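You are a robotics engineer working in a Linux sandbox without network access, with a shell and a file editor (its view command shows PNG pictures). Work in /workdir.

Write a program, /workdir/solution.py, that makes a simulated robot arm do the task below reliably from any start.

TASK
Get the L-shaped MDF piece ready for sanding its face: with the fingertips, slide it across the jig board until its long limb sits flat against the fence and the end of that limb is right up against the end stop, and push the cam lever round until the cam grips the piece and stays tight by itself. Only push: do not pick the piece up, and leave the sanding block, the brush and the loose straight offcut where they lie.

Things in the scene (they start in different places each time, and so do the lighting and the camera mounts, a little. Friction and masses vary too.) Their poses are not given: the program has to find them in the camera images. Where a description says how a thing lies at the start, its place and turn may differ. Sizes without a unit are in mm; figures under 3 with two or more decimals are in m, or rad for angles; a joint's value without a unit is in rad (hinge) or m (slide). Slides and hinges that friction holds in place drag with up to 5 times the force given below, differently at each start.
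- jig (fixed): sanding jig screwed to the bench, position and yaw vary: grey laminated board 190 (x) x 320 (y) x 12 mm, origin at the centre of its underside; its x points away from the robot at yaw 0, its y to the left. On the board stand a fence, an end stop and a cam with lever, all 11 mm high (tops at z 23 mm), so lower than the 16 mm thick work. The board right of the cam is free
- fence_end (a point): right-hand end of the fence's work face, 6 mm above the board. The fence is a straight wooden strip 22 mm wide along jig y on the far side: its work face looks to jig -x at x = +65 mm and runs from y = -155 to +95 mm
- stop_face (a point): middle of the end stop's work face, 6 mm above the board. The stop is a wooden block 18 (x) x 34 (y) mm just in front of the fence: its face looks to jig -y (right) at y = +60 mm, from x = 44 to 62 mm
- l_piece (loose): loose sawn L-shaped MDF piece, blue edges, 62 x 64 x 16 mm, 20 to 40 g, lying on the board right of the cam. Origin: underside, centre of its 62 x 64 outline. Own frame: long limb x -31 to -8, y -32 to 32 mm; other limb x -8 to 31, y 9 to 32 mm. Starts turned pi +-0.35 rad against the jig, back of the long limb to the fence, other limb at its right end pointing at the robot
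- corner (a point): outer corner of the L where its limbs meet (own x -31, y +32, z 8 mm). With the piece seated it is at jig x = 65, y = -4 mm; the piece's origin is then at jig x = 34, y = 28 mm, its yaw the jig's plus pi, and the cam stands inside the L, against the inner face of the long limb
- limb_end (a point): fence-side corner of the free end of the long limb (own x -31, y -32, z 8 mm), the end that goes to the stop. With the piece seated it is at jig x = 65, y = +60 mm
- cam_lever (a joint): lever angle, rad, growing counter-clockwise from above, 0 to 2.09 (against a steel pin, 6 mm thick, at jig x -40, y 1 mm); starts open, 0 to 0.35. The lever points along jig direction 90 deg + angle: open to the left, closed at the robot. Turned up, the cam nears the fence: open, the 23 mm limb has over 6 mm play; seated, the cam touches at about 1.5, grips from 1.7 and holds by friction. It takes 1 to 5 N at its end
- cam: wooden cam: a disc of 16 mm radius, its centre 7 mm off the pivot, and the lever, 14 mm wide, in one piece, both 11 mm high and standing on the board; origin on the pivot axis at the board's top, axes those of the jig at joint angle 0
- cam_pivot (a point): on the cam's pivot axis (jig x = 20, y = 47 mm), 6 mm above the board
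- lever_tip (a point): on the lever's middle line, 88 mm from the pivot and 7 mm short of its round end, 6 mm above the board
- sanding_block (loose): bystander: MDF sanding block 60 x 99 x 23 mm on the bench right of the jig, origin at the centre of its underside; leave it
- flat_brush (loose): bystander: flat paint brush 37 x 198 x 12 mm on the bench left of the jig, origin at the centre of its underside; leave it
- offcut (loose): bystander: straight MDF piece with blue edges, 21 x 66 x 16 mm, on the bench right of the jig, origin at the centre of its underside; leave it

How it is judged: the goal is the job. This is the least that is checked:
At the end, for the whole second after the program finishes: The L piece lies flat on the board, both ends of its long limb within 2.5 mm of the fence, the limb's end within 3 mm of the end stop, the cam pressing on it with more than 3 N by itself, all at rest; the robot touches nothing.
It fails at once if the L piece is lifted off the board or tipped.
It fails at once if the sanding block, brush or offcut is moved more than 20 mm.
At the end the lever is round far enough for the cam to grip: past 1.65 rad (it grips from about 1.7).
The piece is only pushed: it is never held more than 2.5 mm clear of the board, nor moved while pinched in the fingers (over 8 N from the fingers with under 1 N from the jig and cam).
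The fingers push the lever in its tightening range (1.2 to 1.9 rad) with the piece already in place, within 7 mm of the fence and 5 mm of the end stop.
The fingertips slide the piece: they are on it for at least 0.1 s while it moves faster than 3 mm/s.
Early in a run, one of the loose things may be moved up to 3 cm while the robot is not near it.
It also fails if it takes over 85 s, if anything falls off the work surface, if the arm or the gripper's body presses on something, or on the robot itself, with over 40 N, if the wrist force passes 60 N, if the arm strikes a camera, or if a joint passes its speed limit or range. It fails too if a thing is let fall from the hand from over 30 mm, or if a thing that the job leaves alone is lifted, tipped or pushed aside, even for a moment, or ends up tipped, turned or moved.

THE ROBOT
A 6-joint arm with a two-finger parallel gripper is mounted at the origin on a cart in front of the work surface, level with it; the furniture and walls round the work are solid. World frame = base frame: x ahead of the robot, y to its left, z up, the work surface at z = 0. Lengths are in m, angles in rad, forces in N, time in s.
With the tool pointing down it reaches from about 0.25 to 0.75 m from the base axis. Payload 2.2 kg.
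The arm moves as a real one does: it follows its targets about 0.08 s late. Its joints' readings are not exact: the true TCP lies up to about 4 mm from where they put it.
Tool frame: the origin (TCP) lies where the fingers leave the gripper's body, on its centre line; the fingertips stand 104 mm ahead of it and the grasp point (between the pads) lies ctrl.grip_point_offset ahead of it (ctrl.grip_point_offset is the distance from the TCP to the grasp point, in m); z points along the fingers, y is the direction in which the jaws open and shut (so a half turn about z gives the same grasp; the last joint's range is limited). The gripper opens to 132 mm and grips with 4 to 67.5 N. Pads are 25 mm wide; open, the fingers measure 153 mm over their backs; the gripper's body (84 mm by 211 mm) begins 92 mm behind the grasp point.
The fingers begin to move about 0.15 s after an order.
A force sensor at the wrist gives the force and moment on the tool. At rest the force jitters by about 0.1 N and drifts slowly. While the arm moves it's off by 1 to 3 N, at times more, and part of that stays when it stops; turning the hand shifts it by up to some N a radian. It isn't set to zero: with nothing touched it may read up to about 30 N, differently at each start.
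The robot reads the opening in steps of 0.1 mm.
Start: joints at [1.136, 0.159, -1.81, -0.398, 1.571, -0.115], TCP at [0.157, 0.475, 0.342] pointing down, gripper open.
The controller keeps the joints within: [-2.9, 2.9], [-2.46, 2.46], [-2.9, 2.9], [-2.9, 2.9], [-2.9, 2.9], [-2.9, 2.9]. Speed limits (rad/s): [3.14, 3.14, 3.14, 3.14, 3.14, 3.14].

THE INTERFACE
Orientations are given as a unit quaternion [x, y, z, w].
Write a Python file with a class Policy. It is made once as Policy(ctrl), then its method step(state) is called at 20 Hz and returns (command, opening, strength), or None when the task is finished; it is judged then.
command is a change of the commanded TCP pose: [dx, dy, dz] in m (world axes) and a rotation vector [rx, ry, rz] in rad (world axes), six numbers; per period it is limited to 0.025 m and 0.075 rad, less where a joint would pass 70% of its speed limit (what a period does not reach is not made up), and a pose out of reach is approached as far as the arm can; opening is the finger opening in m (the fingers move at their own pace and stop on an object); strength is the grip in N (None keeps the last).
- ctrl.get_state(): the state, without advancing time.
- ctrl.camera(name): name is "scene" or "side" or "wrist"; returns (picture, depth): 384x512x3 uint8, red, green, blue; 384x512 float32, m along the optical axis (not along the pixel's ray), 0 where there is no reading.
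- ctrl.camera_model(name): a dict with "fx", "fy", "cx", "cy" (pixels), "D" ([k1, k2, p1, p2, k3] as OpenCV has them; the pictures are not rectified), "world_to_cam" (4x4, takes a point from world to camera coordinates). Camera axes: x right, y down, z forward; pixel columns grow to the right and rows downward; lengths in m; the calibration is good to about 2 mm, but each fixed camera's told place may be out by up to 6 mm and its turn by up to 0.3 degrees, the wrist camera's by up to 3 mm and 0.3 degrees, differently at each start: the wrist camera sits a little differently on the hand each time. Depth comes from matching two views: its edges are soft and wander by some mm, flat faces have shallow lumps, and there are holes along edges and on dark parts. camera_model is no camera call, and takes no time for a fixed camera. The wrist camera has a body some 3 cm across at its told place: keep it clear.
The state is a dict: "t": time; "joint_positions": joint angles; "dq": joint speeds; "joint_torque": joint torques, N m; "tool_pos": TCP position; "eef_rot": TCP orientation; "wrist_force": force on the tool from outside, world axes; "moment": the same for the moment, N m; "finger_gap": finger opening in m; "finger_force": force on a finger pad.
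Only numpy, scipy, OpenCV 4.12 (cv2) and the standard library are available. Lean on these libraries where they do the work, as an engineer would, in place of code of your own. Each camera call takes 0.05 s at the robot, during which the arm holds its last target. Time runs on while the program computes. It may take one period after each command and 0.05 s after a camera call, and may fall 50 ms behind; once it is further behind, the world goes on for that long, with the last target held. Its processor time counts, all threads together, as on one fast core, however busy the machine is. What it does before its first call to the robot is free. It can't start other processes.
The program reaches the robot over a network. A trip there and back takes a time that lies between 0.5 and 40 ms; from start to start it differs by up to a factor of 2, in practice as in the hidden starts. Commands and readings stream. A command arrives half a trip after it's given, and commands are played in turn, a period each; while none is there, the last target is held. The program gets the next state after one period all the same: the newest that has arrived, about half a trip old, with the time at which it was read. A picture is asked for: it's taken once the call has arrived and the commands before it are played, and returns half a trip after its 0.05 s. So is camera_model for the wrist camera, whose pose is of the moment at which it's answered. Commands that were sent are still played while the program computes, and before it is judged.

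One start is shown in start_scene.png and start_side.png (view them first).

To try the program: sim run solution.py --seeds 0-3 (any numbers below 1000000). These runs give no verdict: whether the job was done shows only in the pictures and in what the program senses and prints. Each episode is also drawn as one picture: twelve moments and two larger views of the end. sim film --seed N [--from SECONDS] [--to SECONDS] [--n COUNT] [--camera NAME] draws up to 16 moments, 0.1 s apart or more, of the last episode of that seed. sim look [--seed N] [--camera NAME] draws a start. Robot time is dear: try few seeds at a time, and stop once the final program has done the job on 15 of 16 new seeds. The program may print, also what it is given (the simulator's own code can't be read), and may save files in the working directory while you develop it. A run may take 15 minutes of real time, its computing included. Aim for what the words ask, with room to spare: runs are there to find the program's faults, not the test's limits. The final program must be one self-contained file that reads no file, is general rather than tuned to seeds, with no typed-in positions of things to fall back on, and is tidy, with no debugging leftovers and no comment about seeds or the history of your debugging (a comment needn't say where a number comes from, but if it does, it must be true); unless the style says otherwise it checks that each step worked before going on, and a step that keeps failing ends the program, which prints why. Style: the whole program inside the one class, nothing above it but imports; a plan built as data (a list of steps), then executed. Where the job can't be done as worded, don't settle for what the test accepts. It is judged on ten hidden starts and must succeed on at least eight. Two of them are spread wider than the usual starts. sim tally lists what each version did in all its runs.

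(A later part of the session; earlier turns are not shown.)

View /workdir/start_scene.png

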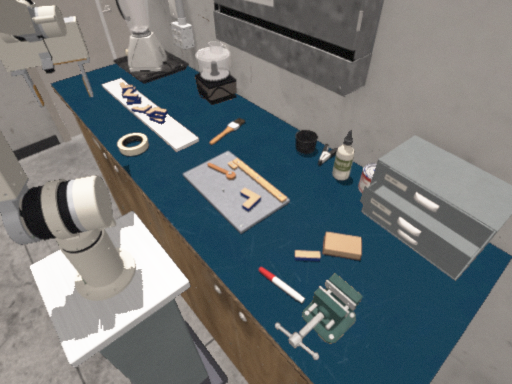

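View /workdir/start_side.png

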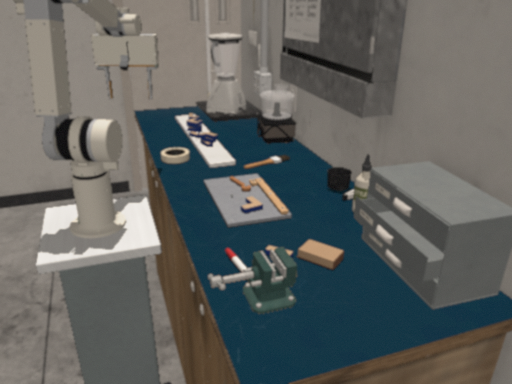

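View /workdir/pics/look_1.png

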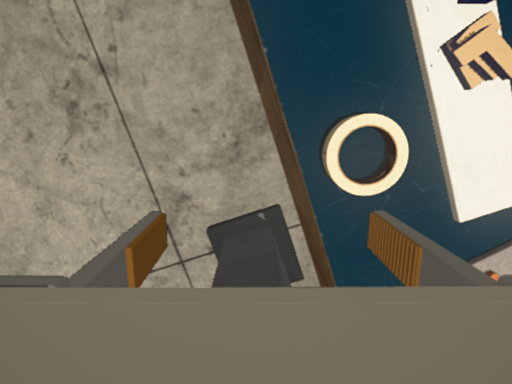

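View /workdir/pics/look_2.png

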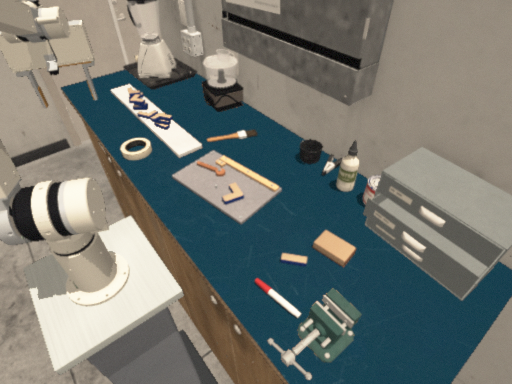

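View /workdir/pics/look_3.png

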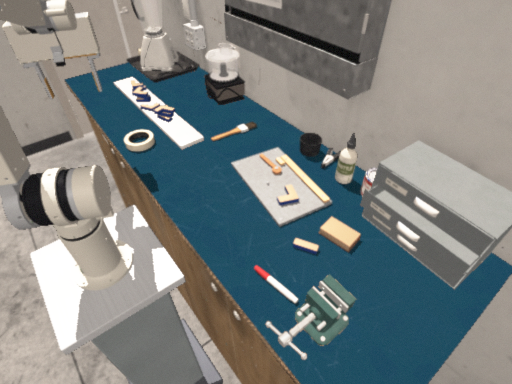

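```bash
cd /workdir; mkdir -p dev; cat > dev/p0.py <<'E'
import numpy as np, pickle, time
class Policy:
    def __init__(s,ctrl):
        s.c=ctrl
    def step(s,st):
        d={'st':st,'off':s.c.grip_point_offset}
        for n in ('scene','side','wrist'):
            d[n]=(*s.c.camera(n),s.c.camera_model(n))
            print(n,d[n][2])
        print(st,d['off'])
        pickle.dump(d,open('/workdir/dev/p0_%d.pkl'%(time.time()*10%100000),'wb'))
        return None
E
sim run dev/p0.py --seeds 0-2; ls dev pics
```

```text
seed 0: ran (1.52 s)
  peaks (forces smoothed over 0.04 s; joint_speed as a share of its limit): {'wrist_N': 0.18, 'joint_speed': 0.0}
  printed:
    scene {'fx': 317.1810372514037, 'fy': 317.1810372514037, 'cx': 260.94321662530416, 'cy': 194.0930074754844, 'D': array([-0.03835831,  0.        ,  0.        ,  0.        ,  0.        ]), 'world_to_cam': array([[ 0.77638928, -0.6297657 , -0.02479624, -0.39446326],
           [-0.44979223, -0.52609631, -0.72174069,  0.19232328],
           [ 0.44148232,  0.57150489, -0.69171925,  0.80649428],
           [ 0.        ,  0.        ,  0.        ,  1.        ]])}
    side {'fx': 446.58351179614436, 'fy': 446.58351179614436, 'cx': 255.67491248590696, 'cy': 194.58542921809632, 'D': array([-0.03086475,  0.        ,  0.        ,  0.        ,  0.        ]), 'world_to_cam': array([[ 0.92692276, -0.37463441, -0.02152366, -0.44958907],
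           [-0.17294117, -0.37558105, -0.91051097,  0.09426496],
           [ 0.33302486,  0.84769566, -0.41292434,  1.24155682],
           [ 0.        ,  0.        ,  0.        ,  1.        ]])}
    wrist {'fx': 315.7263561751083, 'fy': 315.7263561751083, 'cx': 251.8488593098629, 'cy': 191.41337169580393, 'D': array([-0.00845426,  0.        ,  0.        ,  0.        ,  0.        ]), 'world_to_cam': array([[ 9.49349019e-01, -3.14222944e-01, -6.17574450e-04,
             1.19122126e-02],
           [-3.06806746e-01, -9.27363682e-01,  2.14164008e-01,
             4.59784595e-01],
           [-6.78679610e-02, -2.03126915e-01, -9.76797521e-01,
             5.46879593e-01],
           [ 0.00000000e+00,  0.00000000e+00,  0.00000000e+00,
             1.00000000e+00]])}
    {'t': 0.0, 'joint_positions': array([ 1.1363838 ,  0.15944501, -1.81057061, -0.39712139,  1.57079867,
           -0.11464325]), 'dq': array([ 2.79117023e-04, -1.30925529e-04, -4.71471695e-04,  9.29447397e-05,
           -1.12436787e-03, -1.58499310e-04]), 'joint_torque': array([ 1.55979579e-02, -2.26679362e+01,  1.64459741e+01, -3.00787976e+00,
           -1.31549302e-03,  9.17153401e-03]), 'tool_pos': array([0.15709963, 0.4744092 , 0.3413362 ]), 'eef_rot': array([ 8.10662103e-01,  5.85513326e-01, -9.15594997e-04,  5.11850531e-04]), 'wrist_force': array([  6.24905515,  11.88763467, -19.90393799]), 'moment': array([ 0.29750537, -0.37474835, -0.12961498]), 'finger_force': 0.0, 'finger_gap': 0.132326} 0.0922
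seed 1: ran (1.56 s)
  peaks (forces smoothed over 0.04 s; joint_speed as a share of its limit): {'wrist_N': 0.18, 'joint_speed': 0.0}
  printed:
    scene {'fx': 317.1810372514037, 'fy': 317.1810372514037, 'cx': 260.94321662530416, 'cy': 194.0930074754844, 'D': array([-0.03835831,  0.        ,  0.        ,  0.        ,  0.        ]), 'world_to_cam': array([[ 0.7782266 , -0.62797798, -0.00264932, -0.40968852],
           [-0.43210105, -0.53241376, -0.72789029,  0.21077471],
           [ 0.45568854,  0.56760836, -0.68568849,  0.78348642],
           [ 0.        ,  0.        ,  0.        ,  1.        ]])}
    side {'fx': 446.58351179614436, 'fy': 446.58351179614436, 'cx': 255.67491248590696, 'cy': 194.58542921809632, 'D': array([-0.03086475,  0.        ,  0.        ,  0.        ,  0.        ]), 'world_to_cam': array([[ 0.93214811, -0.36194663, -0.00972344, -0.45595532],
           [-0.16875598, -0.41053696, -0.89609197,  0.07006097],
           [ 0.32034564,  0.83693133, -0.4437619 ,  1.2476881 ],
           [ 0.        ,  0.        ,  0.        ,  1.        ]])}
    wrist {'fx': 315.7263561751083, 'fy': 315.7263561751083, 'cx': 251.8488593098629, 'cy': 191.41337169580393, 'D': array([-0.00845426,  0.        ,  0.        ,  0.        ,  0.        ]), 'world_to_cam': array([[ 9.49349062e-01, -3.14222814e-01, -6.17248113e-04,
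             1.19130027e-02],
           [-3.06806695e-01, -9.27363731e-01,  2.14163869e-01,
             4.59785013e-01],
           [-6.78675871e-02, -2.03126893e-01, -9.76797551e-01,
             5.46878704e-01],
           [ 0.00000000e+00,  0.00000000e+00,  0.00000000e+00,
             1.00000000e+00]])}
    {'t': 0.0, 'joint_positions': array([ 1.13640387,  0.1594634 , -1.8105986 , -0.39714136,  1.57080434,
           -0.11459017]), 'dq': array([-0.00022203,  0.00022235, -0.00036459,  0.0003644 ,  0.00027017,
            0.00047383]), 'joint_torque': array([ 2.05441302e-02, -2.26978457e+01,  1.64572629e+01, -3.00449248e+00,
            2.38891002e-02,  2.12883034e-02]), 'tool_pos': array([0.15708815, 0.47441026, 0.34131817]), 'eef_rot': array([ 8.10671759e-01,  5.85499933e-01, -9.28478482e-04,  5.15866725e-04]), 'wrist_force': array([  1.73627019, -11.42056151,  -5.13486669]), 'moment': array([-0.12154164,  0.04524607, -0.13022948]), 'finger_force': 0.0, 'finger_gap': 0.132326} 0.0922
seed 2: ran (1.54 s)
  peaks (forces smoothed over 0.04 s; joint_speed as a share of its limit): {'wrist_N': 0.18, 'joint_speed': 0.0}
  printed:
    scene {'fx': 317.1810372514037, 'fy': 317.1810372514037, 'cx': 260.94321662530416, 'cy': 194.0930074754844, 'D': array([-0.03835831,  0.        ,  0.        ,  0.        ,  0.        ]), 'world_to_cam': array([[ 0.78375221, -0.6210683 ,  0.00257838, -0.40479994],
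           [-0.43005526, -0.54569067, -0.71921774,  0.1819591 ],
           [ 0.44809034,  0.56257965, -0.69477996,  0.8111549 ],
           [ 0.        ,  0.        ,  0.        ,  1.        ]])}
    side {'fx': 446.58351179614436, 'fy': 446.58351179614436, 'cx': 255.67491248590696, 'cy': 194.58542921809632, 'D': array([-0.03086475,  0.        ,  0.        ,  0.        ,  0.        ]), 'world_to_cam': array([[ 0.93230057, -0.36130577, -0.01654643, -0.45767068],
           [-0.16185285, -0.3758533 , -0.91243518,  0.11519123],
           [ 0.32344906,  0.85334192, -0.40888662,  1.24626096],
           [ 0.        ,  0.        ,  0.        ,  1.        ]])}
    wrist {'fx': 315.7263561751083, 'fy': 315.7263561751083, 'cx': 251.8488593098629, 'cy': 191.41337169580393, 'D': array([-0.00845426,  0.        ,  0.        ,  0.        ,  0.        ]), 'world_to_cam': array([[ 9.49349209e-01, -3.14222371e-01, -6.17765884e-04,
             1.19131134e-02],
           [-3.06806103e-01, -9.27363745e-01,  2.14164656e-01,
             4.59785389e-01],
           [-6.78682199e-02, -2.03127513e-01, -9.76797378e-01,
             5.46878346e-01],
           [ 0.00000000e+00,  0.00000000e+00,  0.00000000e+00,
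             1.00000000e+00]])}
    {'t': 0.0, 'joint_positions': array([ 1.13643089,  0.15946409, -1.8105857 , -0.39712326,  1.5707825 ,
           -0.11457407]), 'dq': array([-3.12401433e-04, -2.30117681e-04,  7.15106974e-04,  6.56030538e-04,
           -8.09845857e-05, -6.91373705e-04]), 'joint_torque': array([ 1.56798964e-02, -2.27179512e+01,  1.64450827e+01, -3.00833446e+00,
            7.54142202e-04, -1.63819620e-02]), 'tool_pos': array([0.15707876, 0.4744137 , 0.34132044]), 'eef_rot': array([ 8.10668555e-01,  5.85504364e-01, -9.25695355e-04,  5.26848610e-04]), 'wrist_force': array([ -0.4683258 ,  -4.27981305, -17.10436959]), 'moment': array([ 0.14155105,  0.23685781, -0.06204193]), 'finger_force': 0.0, 'finger_gap': 0.132326} 0.0922
3 run
dev:
p0.py
p0_88784.pkl
p0_88785.pkl
p0_88792.pkl

pics:
look_1.png
look_2.png
look_3.png
```

```bash
cd /workdir; cat > dev/v0.py <<'E'
import numpy as np,cv2,pickle,glob
from scipy.spatial.transform import Rotation as R
def ortho(img,m,z,x0,x1,y0,y1,res):
    xs=np.arange(x1,x0,-res); ys=np.arange(y1,y0,-res)
    X,Y=np.meshgrid(xs,ys,indexing='ij')
    P=np.stack([X,Y,np.full_like(X,z)],-1)@m['world_to_cam'][:3,:3].T+m['world_to_cam'][:3,3]
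    u=P[...,0]/P[...,2];v=P[...,1]/P[...,2];k=1+m['D'][0]*(u*u+v*v)
    return cv2.remap(img,(u*k*m['fx']+m['cx']).astype('f4'),(v*k*m['fy']+m['cy']).astype('f4'),cv2.INTER_CUBIC)
def cloud(dep,m):
    K=np.array([[m['fx'],0,m['cx']],[0,m['fy'],m['cy']],[0,0,1]])
    v,u=np.mgrid[:384,:512]
    n=cv2.undistortPoints(np.stack([u,v],-1).reshape(-1,1,2).astype('f4'),K,m['D']).reshape(384,512,2)
    P=np.dstack([n*dep[...,None],dep]); T=np.linalg.inv(m['world_to_cam'])
    return P@T[:3,:3].T+T[:3,3]
if __name__=='__main__':
  rows=[]
  for f in sorted(glob.glob('dev/p0_*.pkl')):
    d=pickle.load(open(f,'rb')); r=[]
    for n in('scene','side'):
        img,dep,m=d[n]; P=cloud(dep,m)
        r.append(ortho(img[...,::-1].copy(),m,.012,.25,.85,-.35,.35,.0016))
        h=cv2.applyColorMap(np.clip((P[...,2]+.01)/.05*255,0,255).astype('u1'),cv2.COLORMAP_JET);h[dep==0]=0
        r.append(ortho(h,m,.012,.25,.85,-.35,.35,.0016))
    rows.append(np.hstack(r))
    P=cloud(d['side'][1],d['side'][2]); k=(P[...,2]>.25)&(P[...,2]<.7)&(abs(P[...,1])<.3)&(P[...,0]>.35)&(d['side'][1]>0); print(P[k].min(0), np.percentile(P[k][:,0],[1,10,50]))
    k&=P[...,0]<np.percentile(P[k][:,0],30); print(np.percentile(P[k],[1,50,99],axis=0))
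  cv2.imwrite('pics/a.png',np.vstack(rows))
  st=d['st'];T=np.eye(4);T[:3,:3]=R.from_quat(st['eef_rot']).as_matrix();T[:3,3]=st['tool_pos'];print(T.round(3))
  print((np.linalg.inv(T)@np.linalg.inv(d['wrist'][2]['world_to_cam'])).round(4))
E
python3 dev/v0.py
```

View /workdir/pics/a.png

```text
[ 0.72690249 -0.29991821  0.25001824] [0.73259223 0.73845448 0.78533681]
[[ 0.7302961  -0.11294817  0.2906812 ]
 [ 0.73966791  0.0699094   0.45363147]
 [ 0.74317728  0.29338063  0.59205609]]
[ 0.73832771 -0.2999865   0.25011075] [0.74388218 0.74841556 0.79560282]
[[ 0.74248379 -0.11570425  0.27427515]
 [ 0.75005609  0.04969061  0.42284458]
 [ 0.75408118  0.29337027  0.54259997]]
[ 0.73112828 -0.29998835  0.25000244] [0.73686464 0.74251204 0.78546871]
[[ 0.73497766 -0.11227222  0.27591156]
 [ 0.74408469  0.05704766  0.42294846]
 [ 0.74799085  0.29333115  0.56529896]]
[[ 0.314  0.949 -0.001  0.157]
 [ 0.949 -0.314 -0.002  0.474]
 [-0.002 -0.    -1.     0.341]
 [ 0.     0.     0.     1.   ]]
[[ 1.000e-04 -9.772e-01 -2.121e-01  6.630e-02]
 [ 1.000e+00  2.000e-04 -3.000e-04 -1.170e-02]
 [ 4.000e-04 -2.121e-01  9.772e-01 -9.450e-02]
 [ 0.000e+00  0.000e+00  0.000e+00  1.000e+00]]
```

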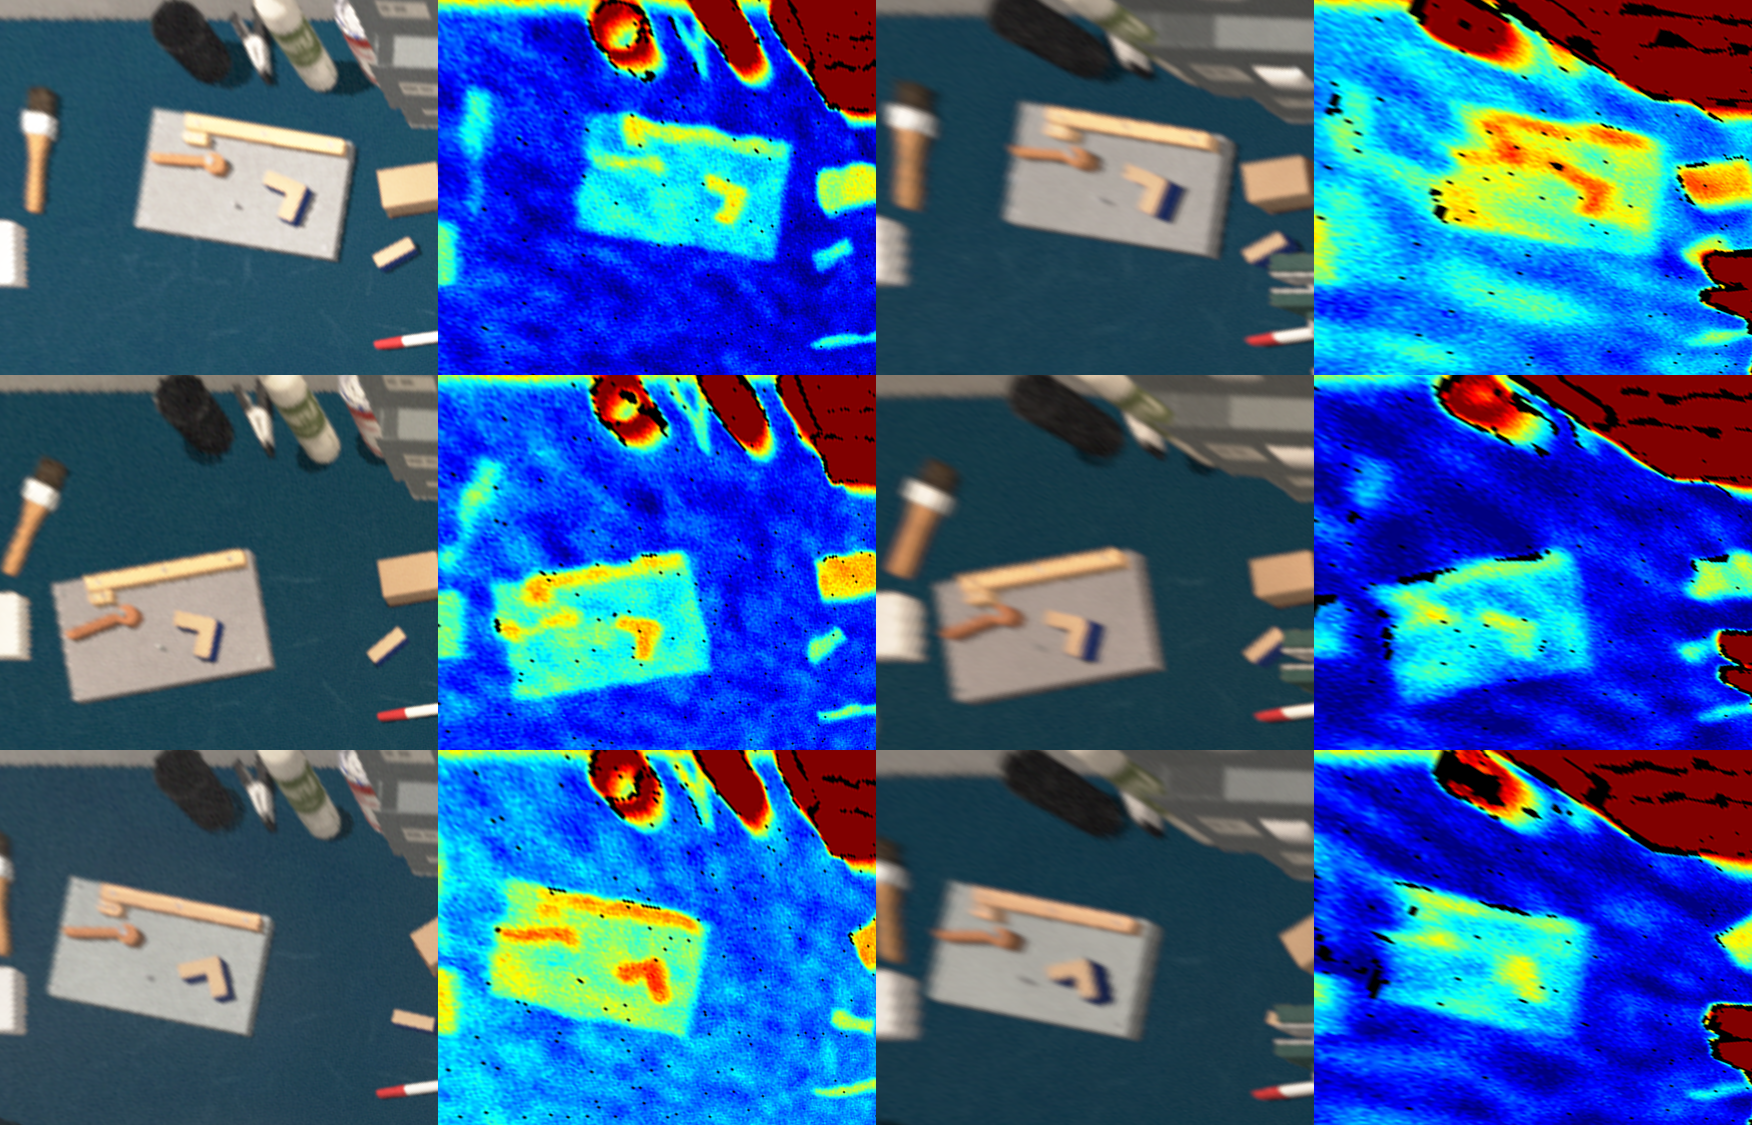

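```bash
cd /workdir; cat > dev/p1.py <<'E'
import numpy as np, pickle, time, cv2
from scipy.spatial.transform import Rotation as R
def ortho(img,m,z,x0,x1,y0,y1,res):
    X,Y=np.meshgrid(np.arange(x0,x1,res),np.arange(y0,y1,res))
    P=np.stack([X,Y,np.full_like(X,z)],-1)@m['world_to_cam'][:3,:3].T+m['world_to_cam'][:3,3]
    u=P[...,0]/P[...,2];v=P[...,1]/P[...,2];k=1+m['D'][0]*(u*u+v*v)
    return cv2.remap(img,(u*k*m['fx']+m['cx']).astype('f4'),(v*k*m['fy']+m['cy']).astype('f4'),cv2.INTER_LINEAR)
class Policy:
    def __init__(s,ctrl):
        s.c=ctrl; s.g=s.run(); s.log=[]; s.shots=[]
    def step(s,st):
        s.st=st; s.log.append((st,getattr(s,'p',st['tool_pos']).copy()))
        return next(s.g,None)
    def go(s,p,yaw,v=.3):
        p=np.array(p,float); r1=R.from_euler('xz',[np.pi,yaw]); p0=s.p.copy(); r0=s.r; w=(r1*r0.inv()).as_rotvec()
        n=int(max(np.linalg.norm(p-p0)/v,np.linalg.norm(w)/.9)*1.5*20)+3
        for i in range(1,n+1):
            a=i/n;a=a*a*(3-2*a); q=p0+a*(p-p0); r=R.from_rotvec(a*w)*r0
            c=np.r_[q-s.p,(r*s.r.inv()).as_rotvec()]; s.p=q;s.r=r
            yield c,0.,20.
        for i in range(8): yield np.zeros(6),0.,20.
        print(s.st['t'],s.p,s.st['tool_pos']-s.p,s.st['wrist_force'],s.st['finger_gap'],s.st['joint_positions'])
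    def shot(s,names=('wrist',)):
        for n in names: s.shots.append((n,*s.c.camera(n),s.c.camera_model(n),s.st))
    def run(s):
        s.p=s.st['tool_pos'].copy(); s.r=R.from_quat(s.st['eef_rot'])
        s.shot(['scene']); _,img,dep,m,_=s.shots[0]
        o=ortho(img,m,.012,.3,.72,-.3,.35,.002).astype('f4')
        k=((o[...,0]>.8*o[...,2])&(o[...,0]>70)).astype('u1'); k=cv2.morphologyEx(k,cv2.MORPH_OPEN,np.ones((41,41),'u1'))
        c=max(cv2.findContours(k,0,1)[0],key=cv2.contourArea); (u,v),(w,h),a=cv2.minAreaRect(c)
        x,y=.3+u*.002,-.3+v*.002; yaw=np.radians((a+45)%90-45); print(x,y,w,h,yaw)
        def J(a,b,z): return [x+a*np.cos(yaw)-b*np.sin(yaw),y+a*np.sin(yaw)+b*np.cos(yaw),z]
        yield from s.go(J(-.05,0,.22),yaw); s.shot(['wrist','side','scene'])
        yield from s.go(J(-.04,0,.17),yaw); s.shot()
        yield from s.go(J(-.06,.05,.135),yaw); s.shot(['wrist','side'])
        f0=s.st['wrist_force'].copy()
        for i in range(70):
            d=np.array([0,0,-.0005]); s.p=s.p+d
            yield np.r_[d,0,0,0],0.,20.
            f=s.st['wrist_force']-f0; print(round(s.p[2],4),s.st['tool_pos'][2].round(4),f.round(2))
            if f[2]>4: break
        for i in range(8):
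            yield np.zeros(6),0.,20.
            print(round(s.p[2],4),s.st['tool_pos'][2].round(4),(s.st['wrist_force']-f0).round(2))
        s.shot(['wrist','side','scene'])
        yield from s.go(s.p+[0,0,.02],yaw)
        pickle.dump((s.shots,s.log),open('/workdir/dev/p1_%d.pkl'%(x*1000),'wb'))
E
sim run dev/p1.py --seeds 3-4; ls dev pics
```

```text
seed 3: ran (10.77 s)
  peaks (forces smoothed over 0.04 s; joint_speed as a share of its limit): {'wrist_N': 31.24, 'joint_speed': 0.23}
  printed:
    0.5339999847412109 -0.03500003051757811 156.99996948242188 101.99998474121094 0.0
    3.6667 [ 0.48399998 -0.03500003  0.22      ] [-1.88268685e-05  5.77759699e-05  7.31892056e-04] [ 5.34884974 -0.8939729   0.06356996] 0.000436 [-0.19014903  0.32938025 -2.08974181 -0.85006267  1.57081229 -0.18974454]
    4.725 [ 0.49399998 -0.03500003  0.17      ] [ 0.00063519 -0.00144693  0.00049134] [ 5.57297085 -0.50344965  0.17554246] 0.000436 [-0.18905113  0.4756297  -2.10991092 -1.0169225   1.57078194 -0.18589412]
    5.6833 [0.47399998 0.01499997 0.135     ] [-3.08540041e-05  7.91974930e-04  1.42708258e-03] [ 5.90315687 -1.09891083  0.42034941] 0.000436 [-0.08751737  0.5419133  -2.21043792 -1.18465255  1.57079067 -0.08859746]
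    0.1345 0.1358 [-0.06  0.14 -0.23]
    0.134 0.1357 [ 0.26  0.23 -0.17]
    0.1335 0.1354 [-0.17  0.17 -0.15]
    0.133 0.135 [0.09 0.15 0.06]
    0.1325 0.1345 [-0.05  0.08 -0.24]
    0.132 0.134 [-0.22  0.04  0.15]
    0.1315 0.1335 [-0.55  0.26 -0.11]
    0.131 0.133 [-0.13  0.4  -0.03]
    0.1305 0.1326 [-0.24  0.28  0.12]
    0.13 0.1322 [-0.19  0.51 -0.38]
    0.1295 0.1318 [ 0.01  0.11 -0.11]
    0.129 0.1313 [-0.26  0.01  0.21]
    0.1285 0.1309 [-0.64  0.29 -0.03]
    0.128 0.1304 [-0.23  0.53  0.47]
    0.1275 0.1297 [0.02 1.   0.5 ]
    0.127 0.129 [-0.23  0.7   0.27]
    0.1265 0.1285 [0.04 0.57 0.01]
    0.126 0.1279 [0.05 0.51 0.24]
    0.1255 0.1274 [-0.5   0.12 -0.29]
    0.125 0.1269 [-0.57  0.15 -0.25]
    0.1245 0.1264 [-0.28  0.28 -0.12]
    0.124 0.1259 [-0.36  0.35 -0.17]
    0.1235 0.1254 [-0.14 -0.34 -0.16]
    0.123 0.1249 [-0.26 -0.31  0.17]
    0.1225 0.1244 [-0.01 -0.19 -0.6 ]
    0.122 0.1239 [-0.46 -0.22 -0.31]
    0.1215 0.1234 [ 0.33  0.2  -0.23]
    0.121 0.1229 [-0.2  -0.03 -0.28]
    0.1205 0.1224 [-0.34 -0.27 -0.14]
    0.12 0.1219 [-0.43 -0.04 -0.06]
    0.1195 0.1214 [-0.34  0.36 -0.34]
    0.119 0.1209 [-0.06  0.22 -0.24]
    0.1185 0.1204 [ 0.13 -0.07 -0.58]
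    0.118 0.1199 [-0.03 -0.09 -0.34]
    0.1175 0.1194 [ 0.06  0.1  -0.29]
    0.117 0.1189 [-0.14 -0.11  0.18]
    0.1165 0.1184 [-0.08 -0.22  0.04]
    0.116 0.1179 [-0.43 -0.32 -0.35]
    0.1155 0.1174 [-0.3  -0.21 -0.02]
    0.115 0.1169 [-0.13 -0.16  0.21]
    0.1145 0.1164 [-0.34 -0.01  0.16]
    0.114 0.1159 [-0.26  0.34 -0.26]
    0.1135 0.1154 [-0.46  0.22  0.38]
    0.113 0.1149 [-0.03 -0.05  0.09]
    0.1125 0.1144 [-0.28 -0.22  0.25]
    0.112 0.1141 [-14.11   0.66  22.55]
    0.112 0.1141 [-14.94   0.87  23.93]
    0.112 0.1141 [-17.46   1.07  28.21]
    0.112 0.1141 [-16.29   0.88  26.27]
    0.112 0.1141 [-16.32   0.9   26.2 ]
    0.112 0.1141 [-16.18   0.82  26.33]
    0.112 0.1141 [-16.25   0.82  26.28]
    0.112 0.1141 [-16.17   0.87  26.23]
    0.112 0.1141 [-16.22   0.81  26.24]
    9.4417 [0.47399998 0.01499997 0.132     ] [-0.00080853  0.00019567 -0.00083075] [ 5.1564618  -0.96689098  0.11072755] 0.000436 [-0.08893686  0.55592917 -2.21318615 -1.19713941  1.57082351 -0.08856752]
seed 4: ran (10.59 s)
  peaks (forces smoothed over 0.04 s; joint_speed as a share of its limit): {'wrist_N': 24.17, 'joint_speed': 0.22}
  printed:
    0.5603702087402344 0.0062951049804687575 164.80555725097656 99.99796295166016 -0.15991310292127947
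    3.5667 [0.51100815 0.01425673 0.22      ] [1.20393002e-04 4.34442897e-05 8.40341057e-04] [-13.07302655   1.38122811  -4.03908377] 0.000436 [-0.08391908  0.38287136 -2.00129497 -0.81577804  1.57037112  0.07642861]
    4.6083 [0.52088056 0.0126644  0.17      ] [0.00063284 0.00074634 0.00040433] [-13.36393092   1.51137207  -4.16490765] 0.000436 [-0.08394496  0.51918992 -2.01838623 -0.96843841  1.57035585  0.07642849]
    5.5583 [0.50909736 0.06521111 0.135     ] [ 0.00018243 -0.00062603  0.00148433] [-13.40523513   1.36383934  -4.25778012] 0.000436 [ 0.0148307   0.59465734 -2.07165819 -1.09871891  1.56994187  0.17607992]
    0.1345 0.1359 [-0.39 -0.24  0.1 ]
    0.134 0.1357 [-0.22 -0.34  0.17]
    0.1335 0.1353 [-0.17 -0.41  0.06]
    0.133 0.1349 [-0.4  -0.49 -0.  ]
    0.1325 0.1344 [ 0.07 -0.57 -0.  ]
    0.132 0.1339 [-0.1  -0.22 -0.08]
    0.1315 0.1335 [ 0.03 -0.11 -0.17]
    0.131 0.1331 [-0.24 -0.38 -0.44]
    0.1305 0.1326 [ 0.06 -0.11 -0.47]
    0.13 0.1322 [ 0.32 -0.04  0.21]
    0.1295 0.1318 [-0.28 -0.43  0.19]
    0.129 0.1312 [-0.39 -0.5   0.24]
    0.1285 0.1306 [-0.33 -0.61  0.21]
    0.128 0.1299 [-0.37 -0.5  -0.24]
    0.1275 0.1294 [-0.36 -0.64 -0.17]
    0.127 0.1289 [ 0.05 -0.23  0.27]
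    0.1265 0.1284 [-0.25  0.08  0.14]
    0.126 0.1279 [-0.1  -0.29  0.39]
    0.1255 0.1274 [ 0.05 -0.56  0.28]
    0.125 0.1269 [-0.08 -0.04  0.13]
    0.1245 0.1264 [-0.01 -0.21 -0.17]
    0.124 0.1259 [0.14 0.03 0.35]
    0.1235 0.1254 [ 0.28 -0.19 -0.1 ]
    0.123 0.1249 [ 0.48 -0.02  0.48]
    0.1225 0.1244 [ 0.58 -0.68  0.17]
    0.122 0.1239 [-0.05 -0.21  0.34]
    0.1215 0.1234 [-0.3  -0.5   0.35]
    0.121 0.1228 [ 0.19 -0.55 -0.12]
    0.1205 0.1224 [ 0.08 -0.33  0.24]
    0.12 0.1219 [ 0.04 -0.42  0.14]
    0.1195 0.1214 [ 0.2  -0.19  0.5 ]
    0.119 0.1209 [0.76 0.02 0.51]
    0.1185 0.1204 [ 0.02 -0.18  0.  ]
    0.118 0.1199 [-0.01  0.15  0.1 ]
    0.1175 0.1194 [-0.09  0.02  0.22]
    0.117 0.1189 [-0.12 -0.17  0.07]
    0.1165 0.1184 [-0.37 -0.1   0.21]
    0.116 0.1179 [-0.04  0.04 -0.05]
    0.1155 0.1174 [ 0.03  0.13 -0.07]
    0.115 0.1169 [ 0.05 -0.14 -0.07]
    0.1145 0.1164 [ 0.21 -0.48 -0.21]
    0.114 0.1159 [ 0.39 -0.3  -0.28]
    0.1135 0.1154 [ 0.81  0.14 -0.03]
    0.113 0.1149 [ 0.18  0.55 -0.1 ]
    0.1125 0.1144 [-0.11  0.41 -0.36]
    0.112 0.114 [-6.65  0.04  9.95]
    0.112 0.1139 [-13.25  -0.55  20.85]
    0.112 0.114 [-13.35  -0.57  21.  ]
    0.112 0.1139 [-13.17  -0.45  20.35]
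    0.112 0.114 [-12.97  -0.32  20.29]
    0.112 0.1139 [-12.92  -0.34  20.25]
    0.112 0.1139 [-13.    -0.33  20.29]
    0.112 0.1139 [-12.89  -0.36  20.19]
    0.112 0.1139 [-13.08  -0.37  20.31]
    9.2667 [0.50909736 0.06521111 0.132     ] [-0.00080336  0.00020672 -0.00087614] [-13.19369013   0.85346413  -4.24479237] 0.000436 [ 0.0164883   0.60711687 -2.07452757 -1.10975051  1.56996176  0.17637484]
seed 3 drawn, picture: /workdir/pics/film_5_3.png
seed 4 drawn, picture: /workdir/pics/film_5_4.png
2 run
dev:
p0.py
p0_88784.pkl
p0_88785.pkl
p0_88792.pkl
p1.py
p1_533.pkl
p1_560.pkl
v0.py

pics:
a.png
film_5_3.png
film_5_4.png
look_1.png
look_2.png
look_3.png
```

```bash
cd /workdir; cat > dev/v1.py <<'E'
import sys;sys.path.insert(0,'dev')
from v0 import *
rows=[]
for f in sorted(glob.glob('dev/p1_*.pkl')):
    sh,log=pickle.load(open(f,'rb'))
    w=[s for s in sh if s[0]=='wrist']
    rows.append(np.hstack([s[1][...,::-1] for s in w]))
    hs=[]
    for s in w:
        P=cloud(s[2],s[3]);h=cv2.applyColorMap(np.clip((P[...,2]+.005)/.04*255,0,255).astype('u1'),cv2.COLORMAP_JET);h[s[2]==0]=0;hs.append(h)
    rows.append(np.hstack(hs))
cv2.imwrite('pics/a.png',np.vstack(rows))
cv2.imwrite('pics/b.png',cv2.resize(w[0][1][...,::-1],None,fx=3,fy=3,interpolation=cv2.INTER_CUBIC))
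s=[s for s in sh if s[0]=='side'];t=[s for s in sh if s[0]=='scene']
cv2.imwrite('pics/c.png',cv2.resize(np.hstack([s[0][1][30:250,160:340,::-1],s[2][1][30:250,160:340,::-1],t[2][1][30:250,160:340,::-1]]),None,fx=3.5,fy=3.5,interpolation=cv2.INTER_CUBIC))
E
python3 dev/v1.py
```

View /workdir/pics/a.png

View /workdir/pics/b.png

View /workdir/pics/c.png

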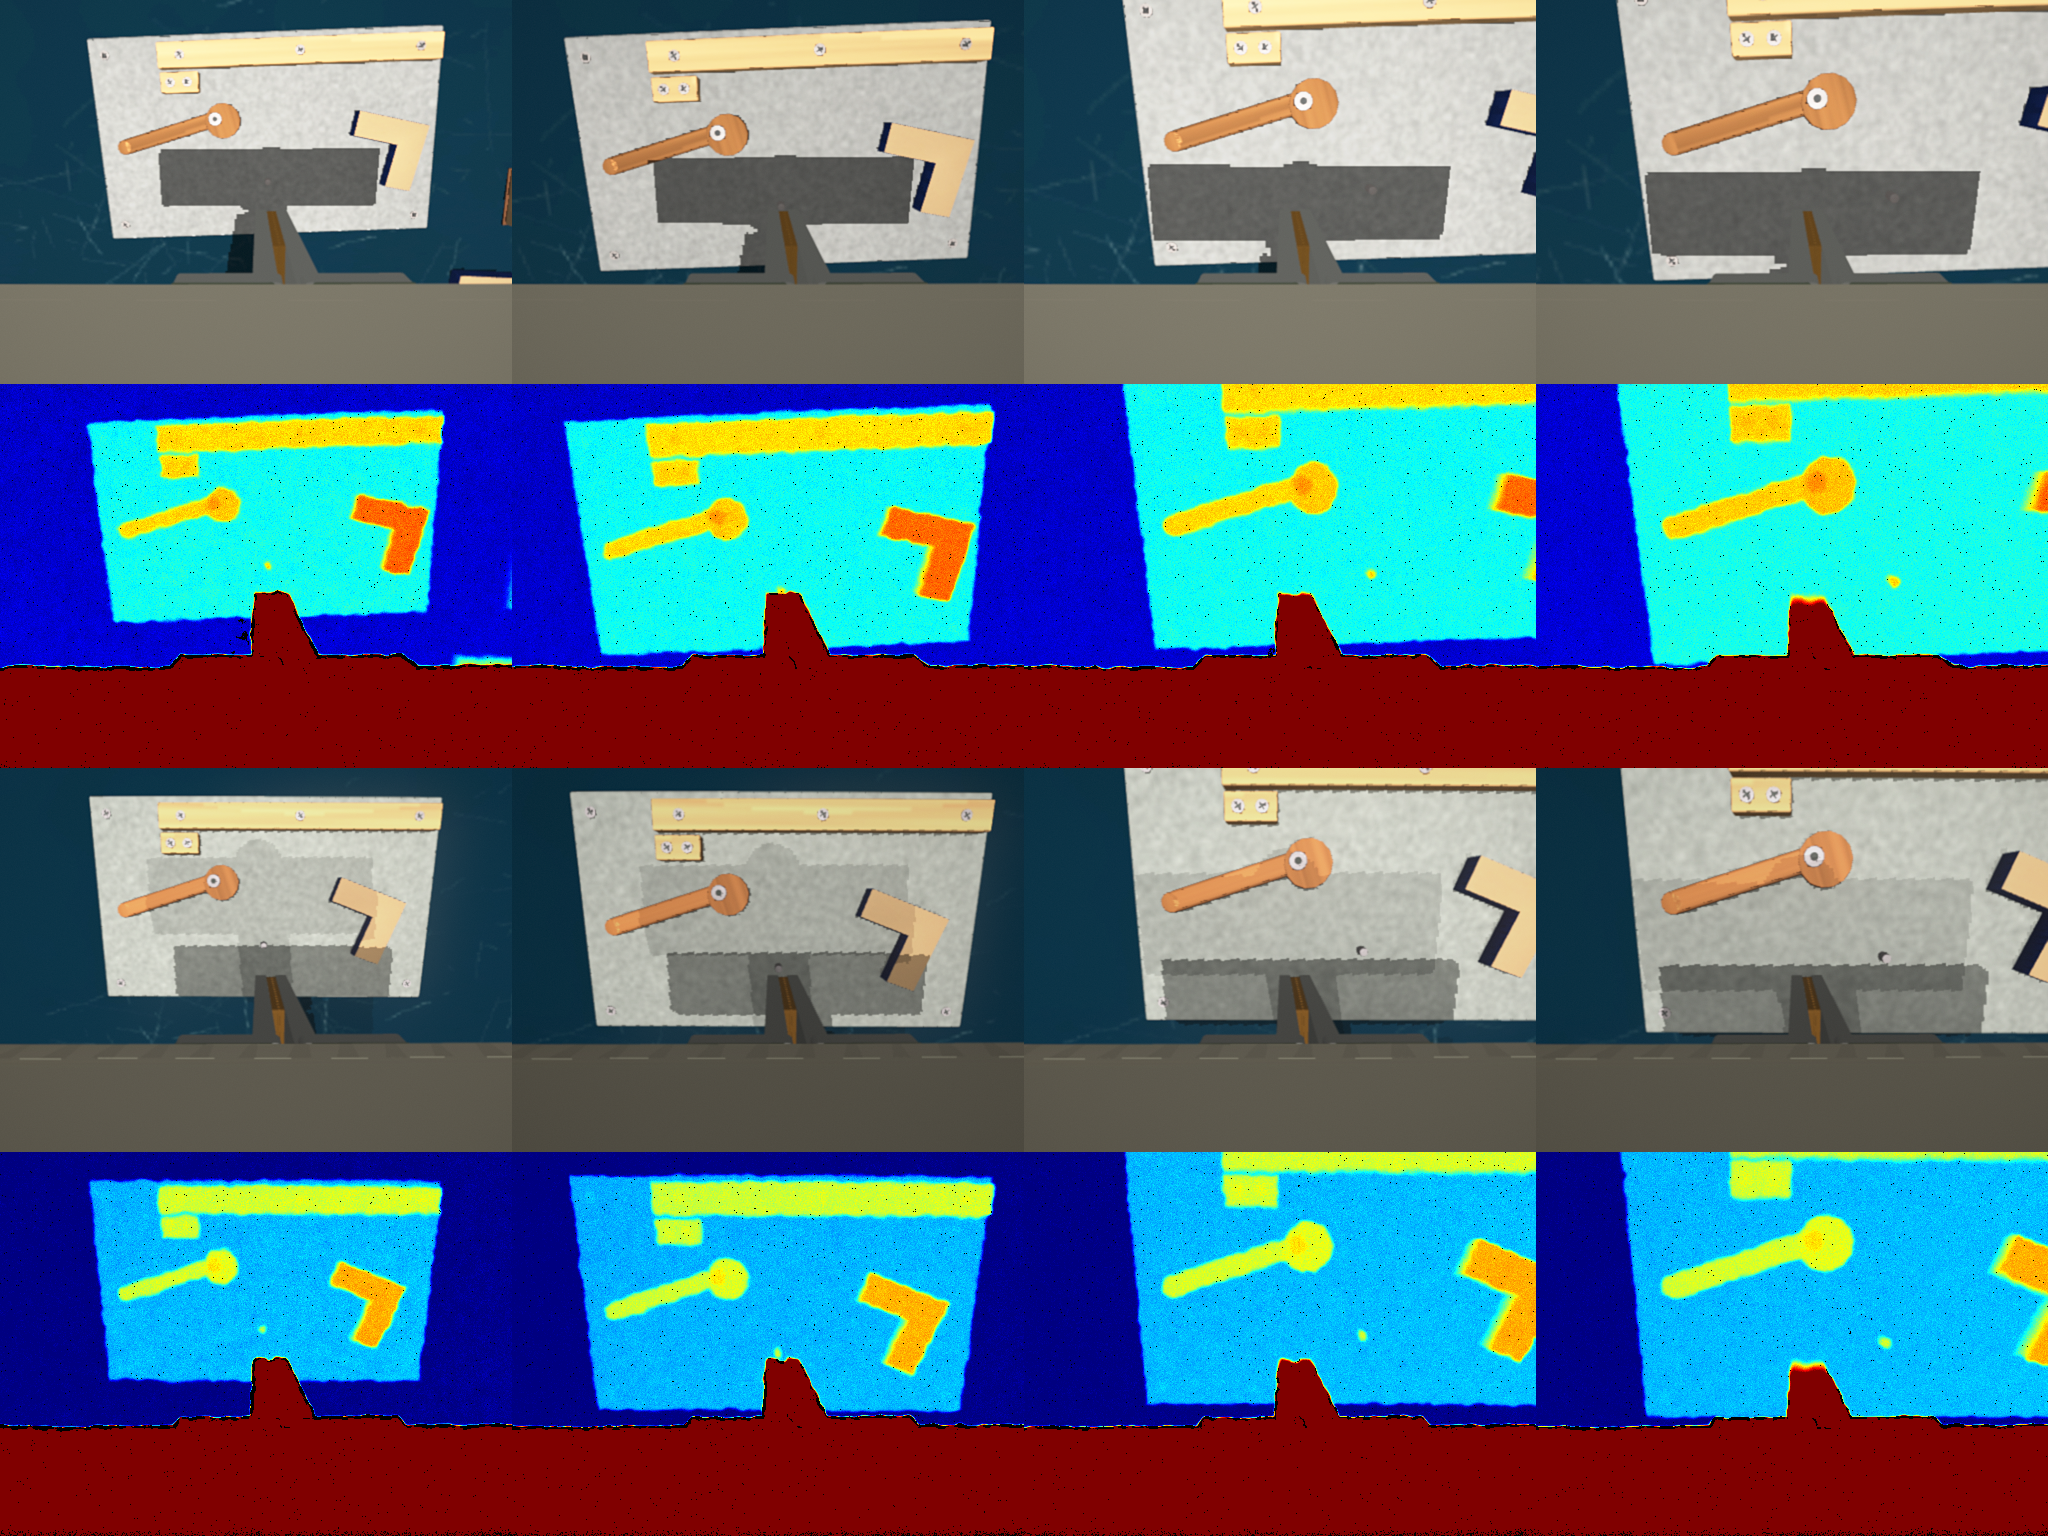

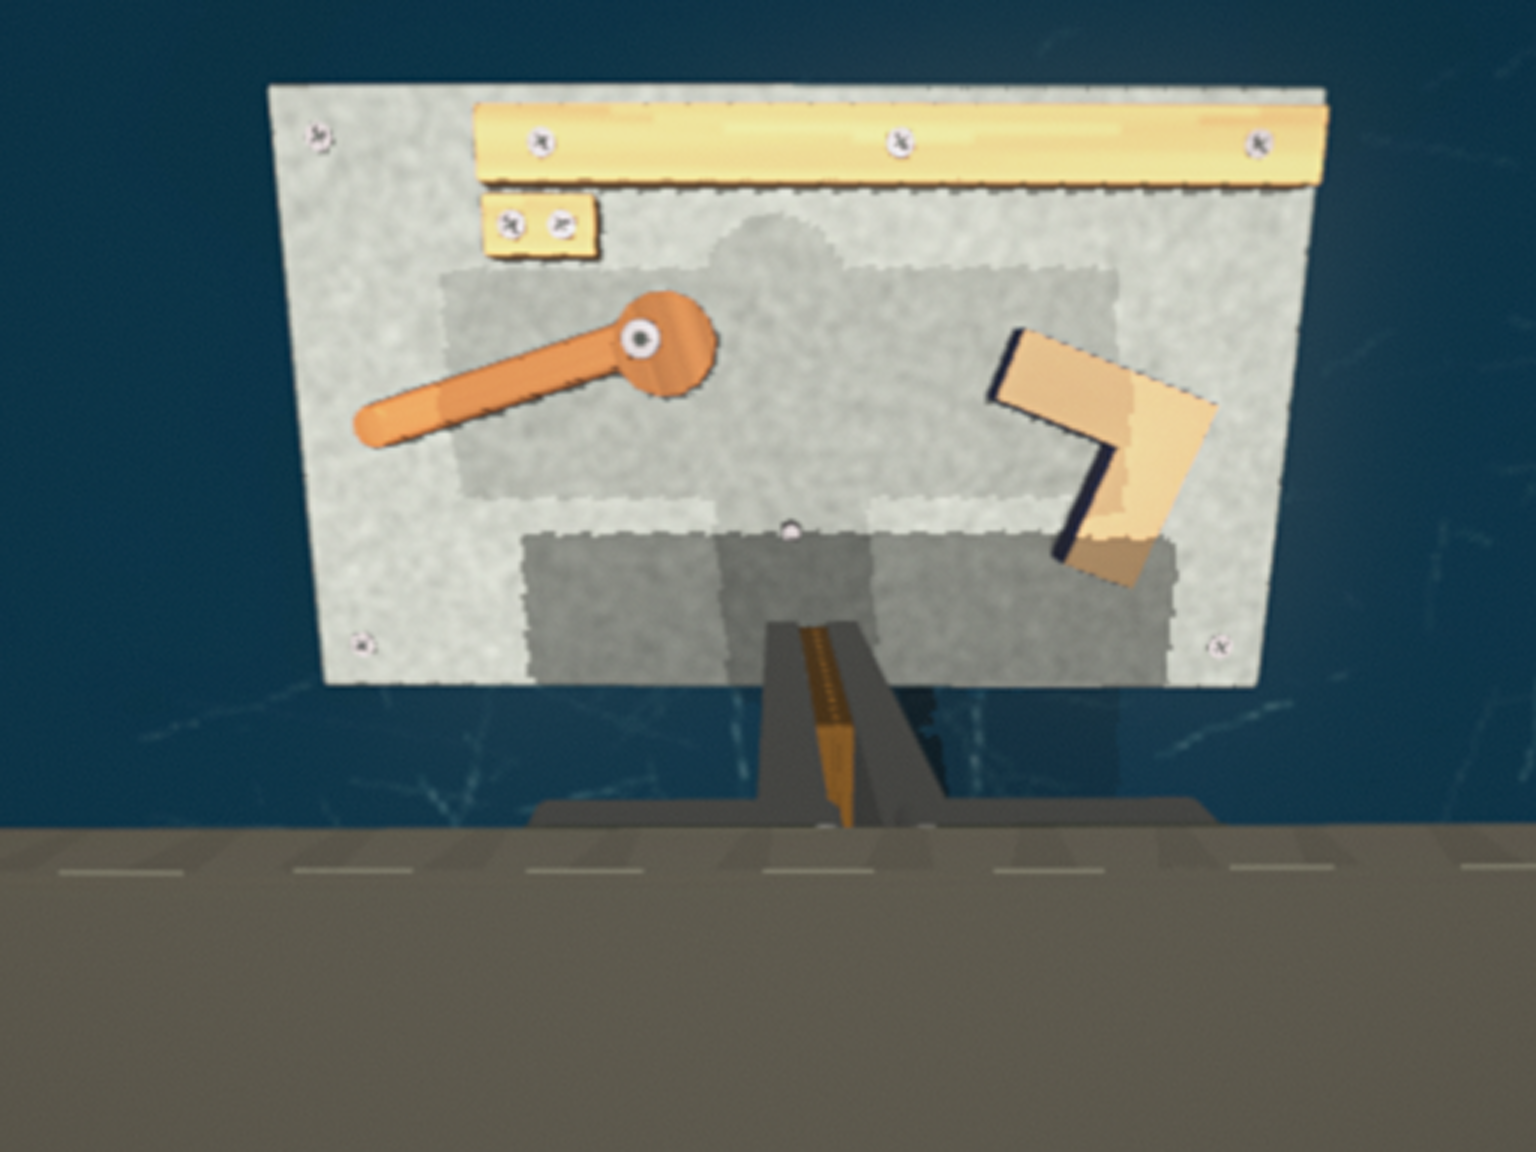

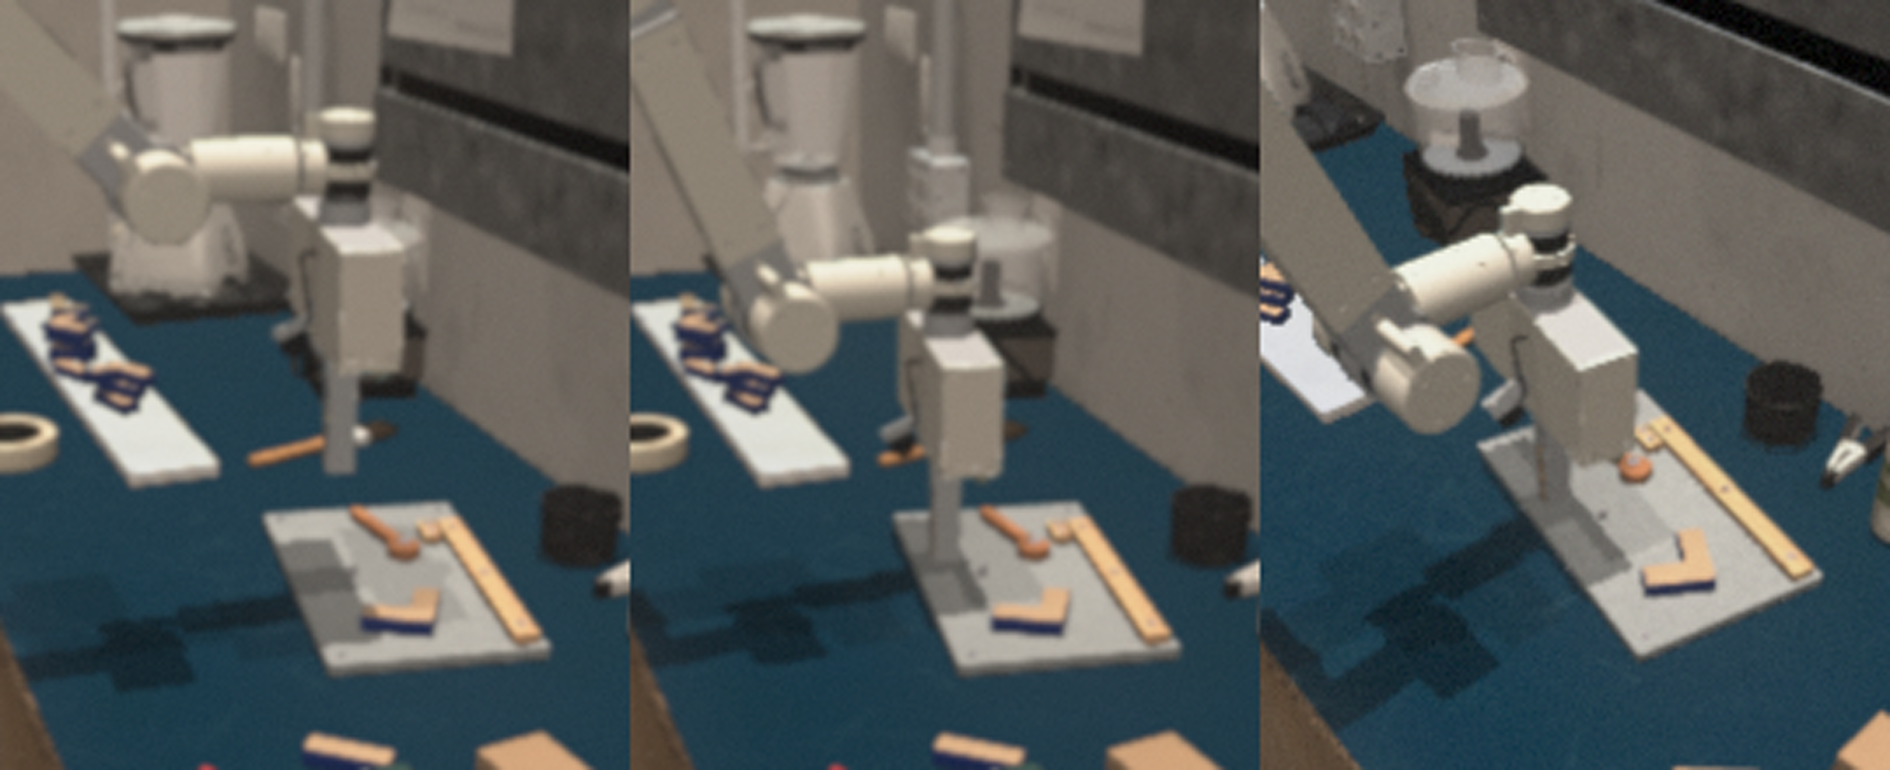

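```bash
cd /workdir; cat > dev/v2.py <<'E'
import sys;sys.path.insert(0,'dev')
from v0 import *
for f in sorted(glob.glob('dev/p1_*.pkl')):
    sh,log=pickle.load(open(f,'rb'))
    w=[s for s in sh if s[0]=='wrist']
    for s in (w[0],w[1]):
        P=cloud(s[2],s[3]); st=s[4]; T=(P-st['tool_pos'])@R.from_quat(st['eef_rot']).as_matrix()*1000
        k=(s[2]>0)&(T[...,2]<115)&(abs(T[...,1])<30)&(abs(T[...,0])<30)
        for z in (50,70,85,92,98,102,106):
            q=T[k&(abs(T[...,2]-z)<2)]
            if len(q):print(z,len(q),np.percentile(q[:,0],[10,50,90]).round(1),np.percentile(q[:,1],[1,99]).round(1))
        print()
s=sh[0];P=cloud(s[2],s[3])[s[2]>0]
H=np.zeros((16,28))
for x,y,z in P:
    i,j=int((.9-x)/.04),int((.6-y)/.04)
    if 0<=i<16 and 0<=j<28 and z<.26:H[i,j]=max(H[i,j],z)
print('    ',' '.join('%3d'%(58-4*j) for j in range(28)))
for i in range(16):print('%3d:'%(88-4*i),' '.join('%3d'%(h*100) for h in H[i]))
E
python3 dev/v2.py
```

```text
50 123 [10.4 11.7 12.1] [-11.2  11.9]
70 100 [10.2 11.3 11.9] [-11.1  11.6]
85 64 [10.1 11.4 12.3] [-12.5  10.9]
92 61 [10.1 11.3 12. ] [-9.4 11.7]
98 41 [ 6.1 11.  11.6] [-13.8  14.9]
102 19 [ 8.5 10.5 11.1] [-10.   12.1]
106 12 [ 3.6  9.7 10. ] [-9.6 13.9]

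50 140 [10.5 11.5 12. ] [-11.8  11.4]
70 100 [10.1 10.8 11.6] [-11.4   9.2]
85 64 [ 9.8 11.3 11.9] [-11.7   9.5]
92 64 [ 9.  10.7 11.6] [-12.   10.4]
98 37 [ 1.2 10.5 11.3] [-11.6  14.6]
102 26 [ 5.5 10.2 10.7] [-10.4  12.8]
106 19 [ 3.2  9.2 10. ] [-11.5  13.9]

50 125 [11.5 12.2 12.7] [-10.7  14.7]
70 98 [11.6 12.4 13. ] [-9.5 11.8]
85 58 [11.7 12.5 12.9] [-9.9 15.8]
92 56 [11.5 12.5 12.8] [-10.5  10.3]
98 35 [11.2 12.2 12.7] [-9.6  9.5]
102 26 [ 4.3 11.9 12.4] [-11.5  17.5]
106 14 [ 9.4 10.5 11.4] [-9.6  9.3]

50 135 [11.1 12.  12.5] [-10.9  16.5]
70 94 [11.5 12.2 12.6] [-9.7 16.9]
85 58 [11.  12.2 12.7] [-9.1 12.2]
92 56 [10.4 11.8 12.5] [-9.1 16.2]
98 39 [10.3 11.8 12.3] [-9.7 11. ]
102 32 [ 9.4 11.2 12.2] [-9.1 17.2]
106 16 [ 3.1 10.1 11.3] [-9.3 20.9]

      58  54  50  46  42  38  34  30  26  22  18  14  10   6   2  -2  -6 -10 -14 -18 -22 -26 -30 -34 -38 -42 -46 -50
 88:   0   0   0   0   0   0   0   0   0   0   0   0   0   0   0   0   0   0   0   0   0   0   0   0   0   0   0   0
 84:  20  21  20  21  20  20  21  21  21  21  21  20  20  21  21  21  23  25  25  25  25  25  25  25  25  25  25  25
 80:  25  23  22  22  22  21  22  22   0   0  22  22  21  22  22  22  23  25  15   8   9  15  20  20  20  20  21  20
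 76:  22  22  22  25  25  25  25  25  25   0   0   0   1  25   4  25   2   5  16  14   7  10  20  20  20  21  21  20
 72:  20  22  20   8   1   1   0   0   0   0   0   0   0   3   4   4   1   0  16  15   4   8  20  20  20  20  20  20
 68:  20  20  19   0   0   1   1   0   0   0   0   1   1   1   0   0   0   0   0   0   0   6  20  20  20  20  20  21
 64:   0   0   0   0   0   1   1   0   0   0   0   1   2   2   2   2   2   2   1   1   0   0  20  20  20  20  20  20
 60:   0   0   0   0   0   1   1   0   0   0   0   1   2   2   2   2   2   2   2   1   0   0  13  13  13  13  13  13
 56:   0   0   0   0   0   0   1   0   0   0   1   2   2   2   2   2   3   3   1   1   0   0   2   2   2   1   0   0
 52:   1   0   0   0   0   0   0   0   0   0   1   1   1   1   1   1   3   3   1   0   0   0   2   3   3   2   0   0
 48:   4   5   5   2   1   1   1   1   0   0   1   1   1   1   1   1   2   2   1   0   0   0   2   3   2   2   0   0
 44:   5   6   6   2   2   2   1   1   0   0   0   0   0   0   0   1   1   1   1   0   0   1   2   0   2   2   2   0
 40:   5   6   1   1   2   1   1   1   0   0   0   0   0   0   0   0   0   0   0   0   1   2   2   0   4   8   9   8
 36:   0   0   0   1   0   0   1   0   0   0   0   0   0   0   0   0   0   0   0   0   0   1   0   0   4   9   9   9
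 32:   0   1   2   2   2   1   0   0   0   0   0   0   0   0   0   0   0   0   0   0   0   1   2   1   2   9   9   9
 28:   0   1   2   2   3   2   0   0   0   0   0   0   0   0   0   0   0   0   0   0   1   1   2   0   0   6   8   1
```

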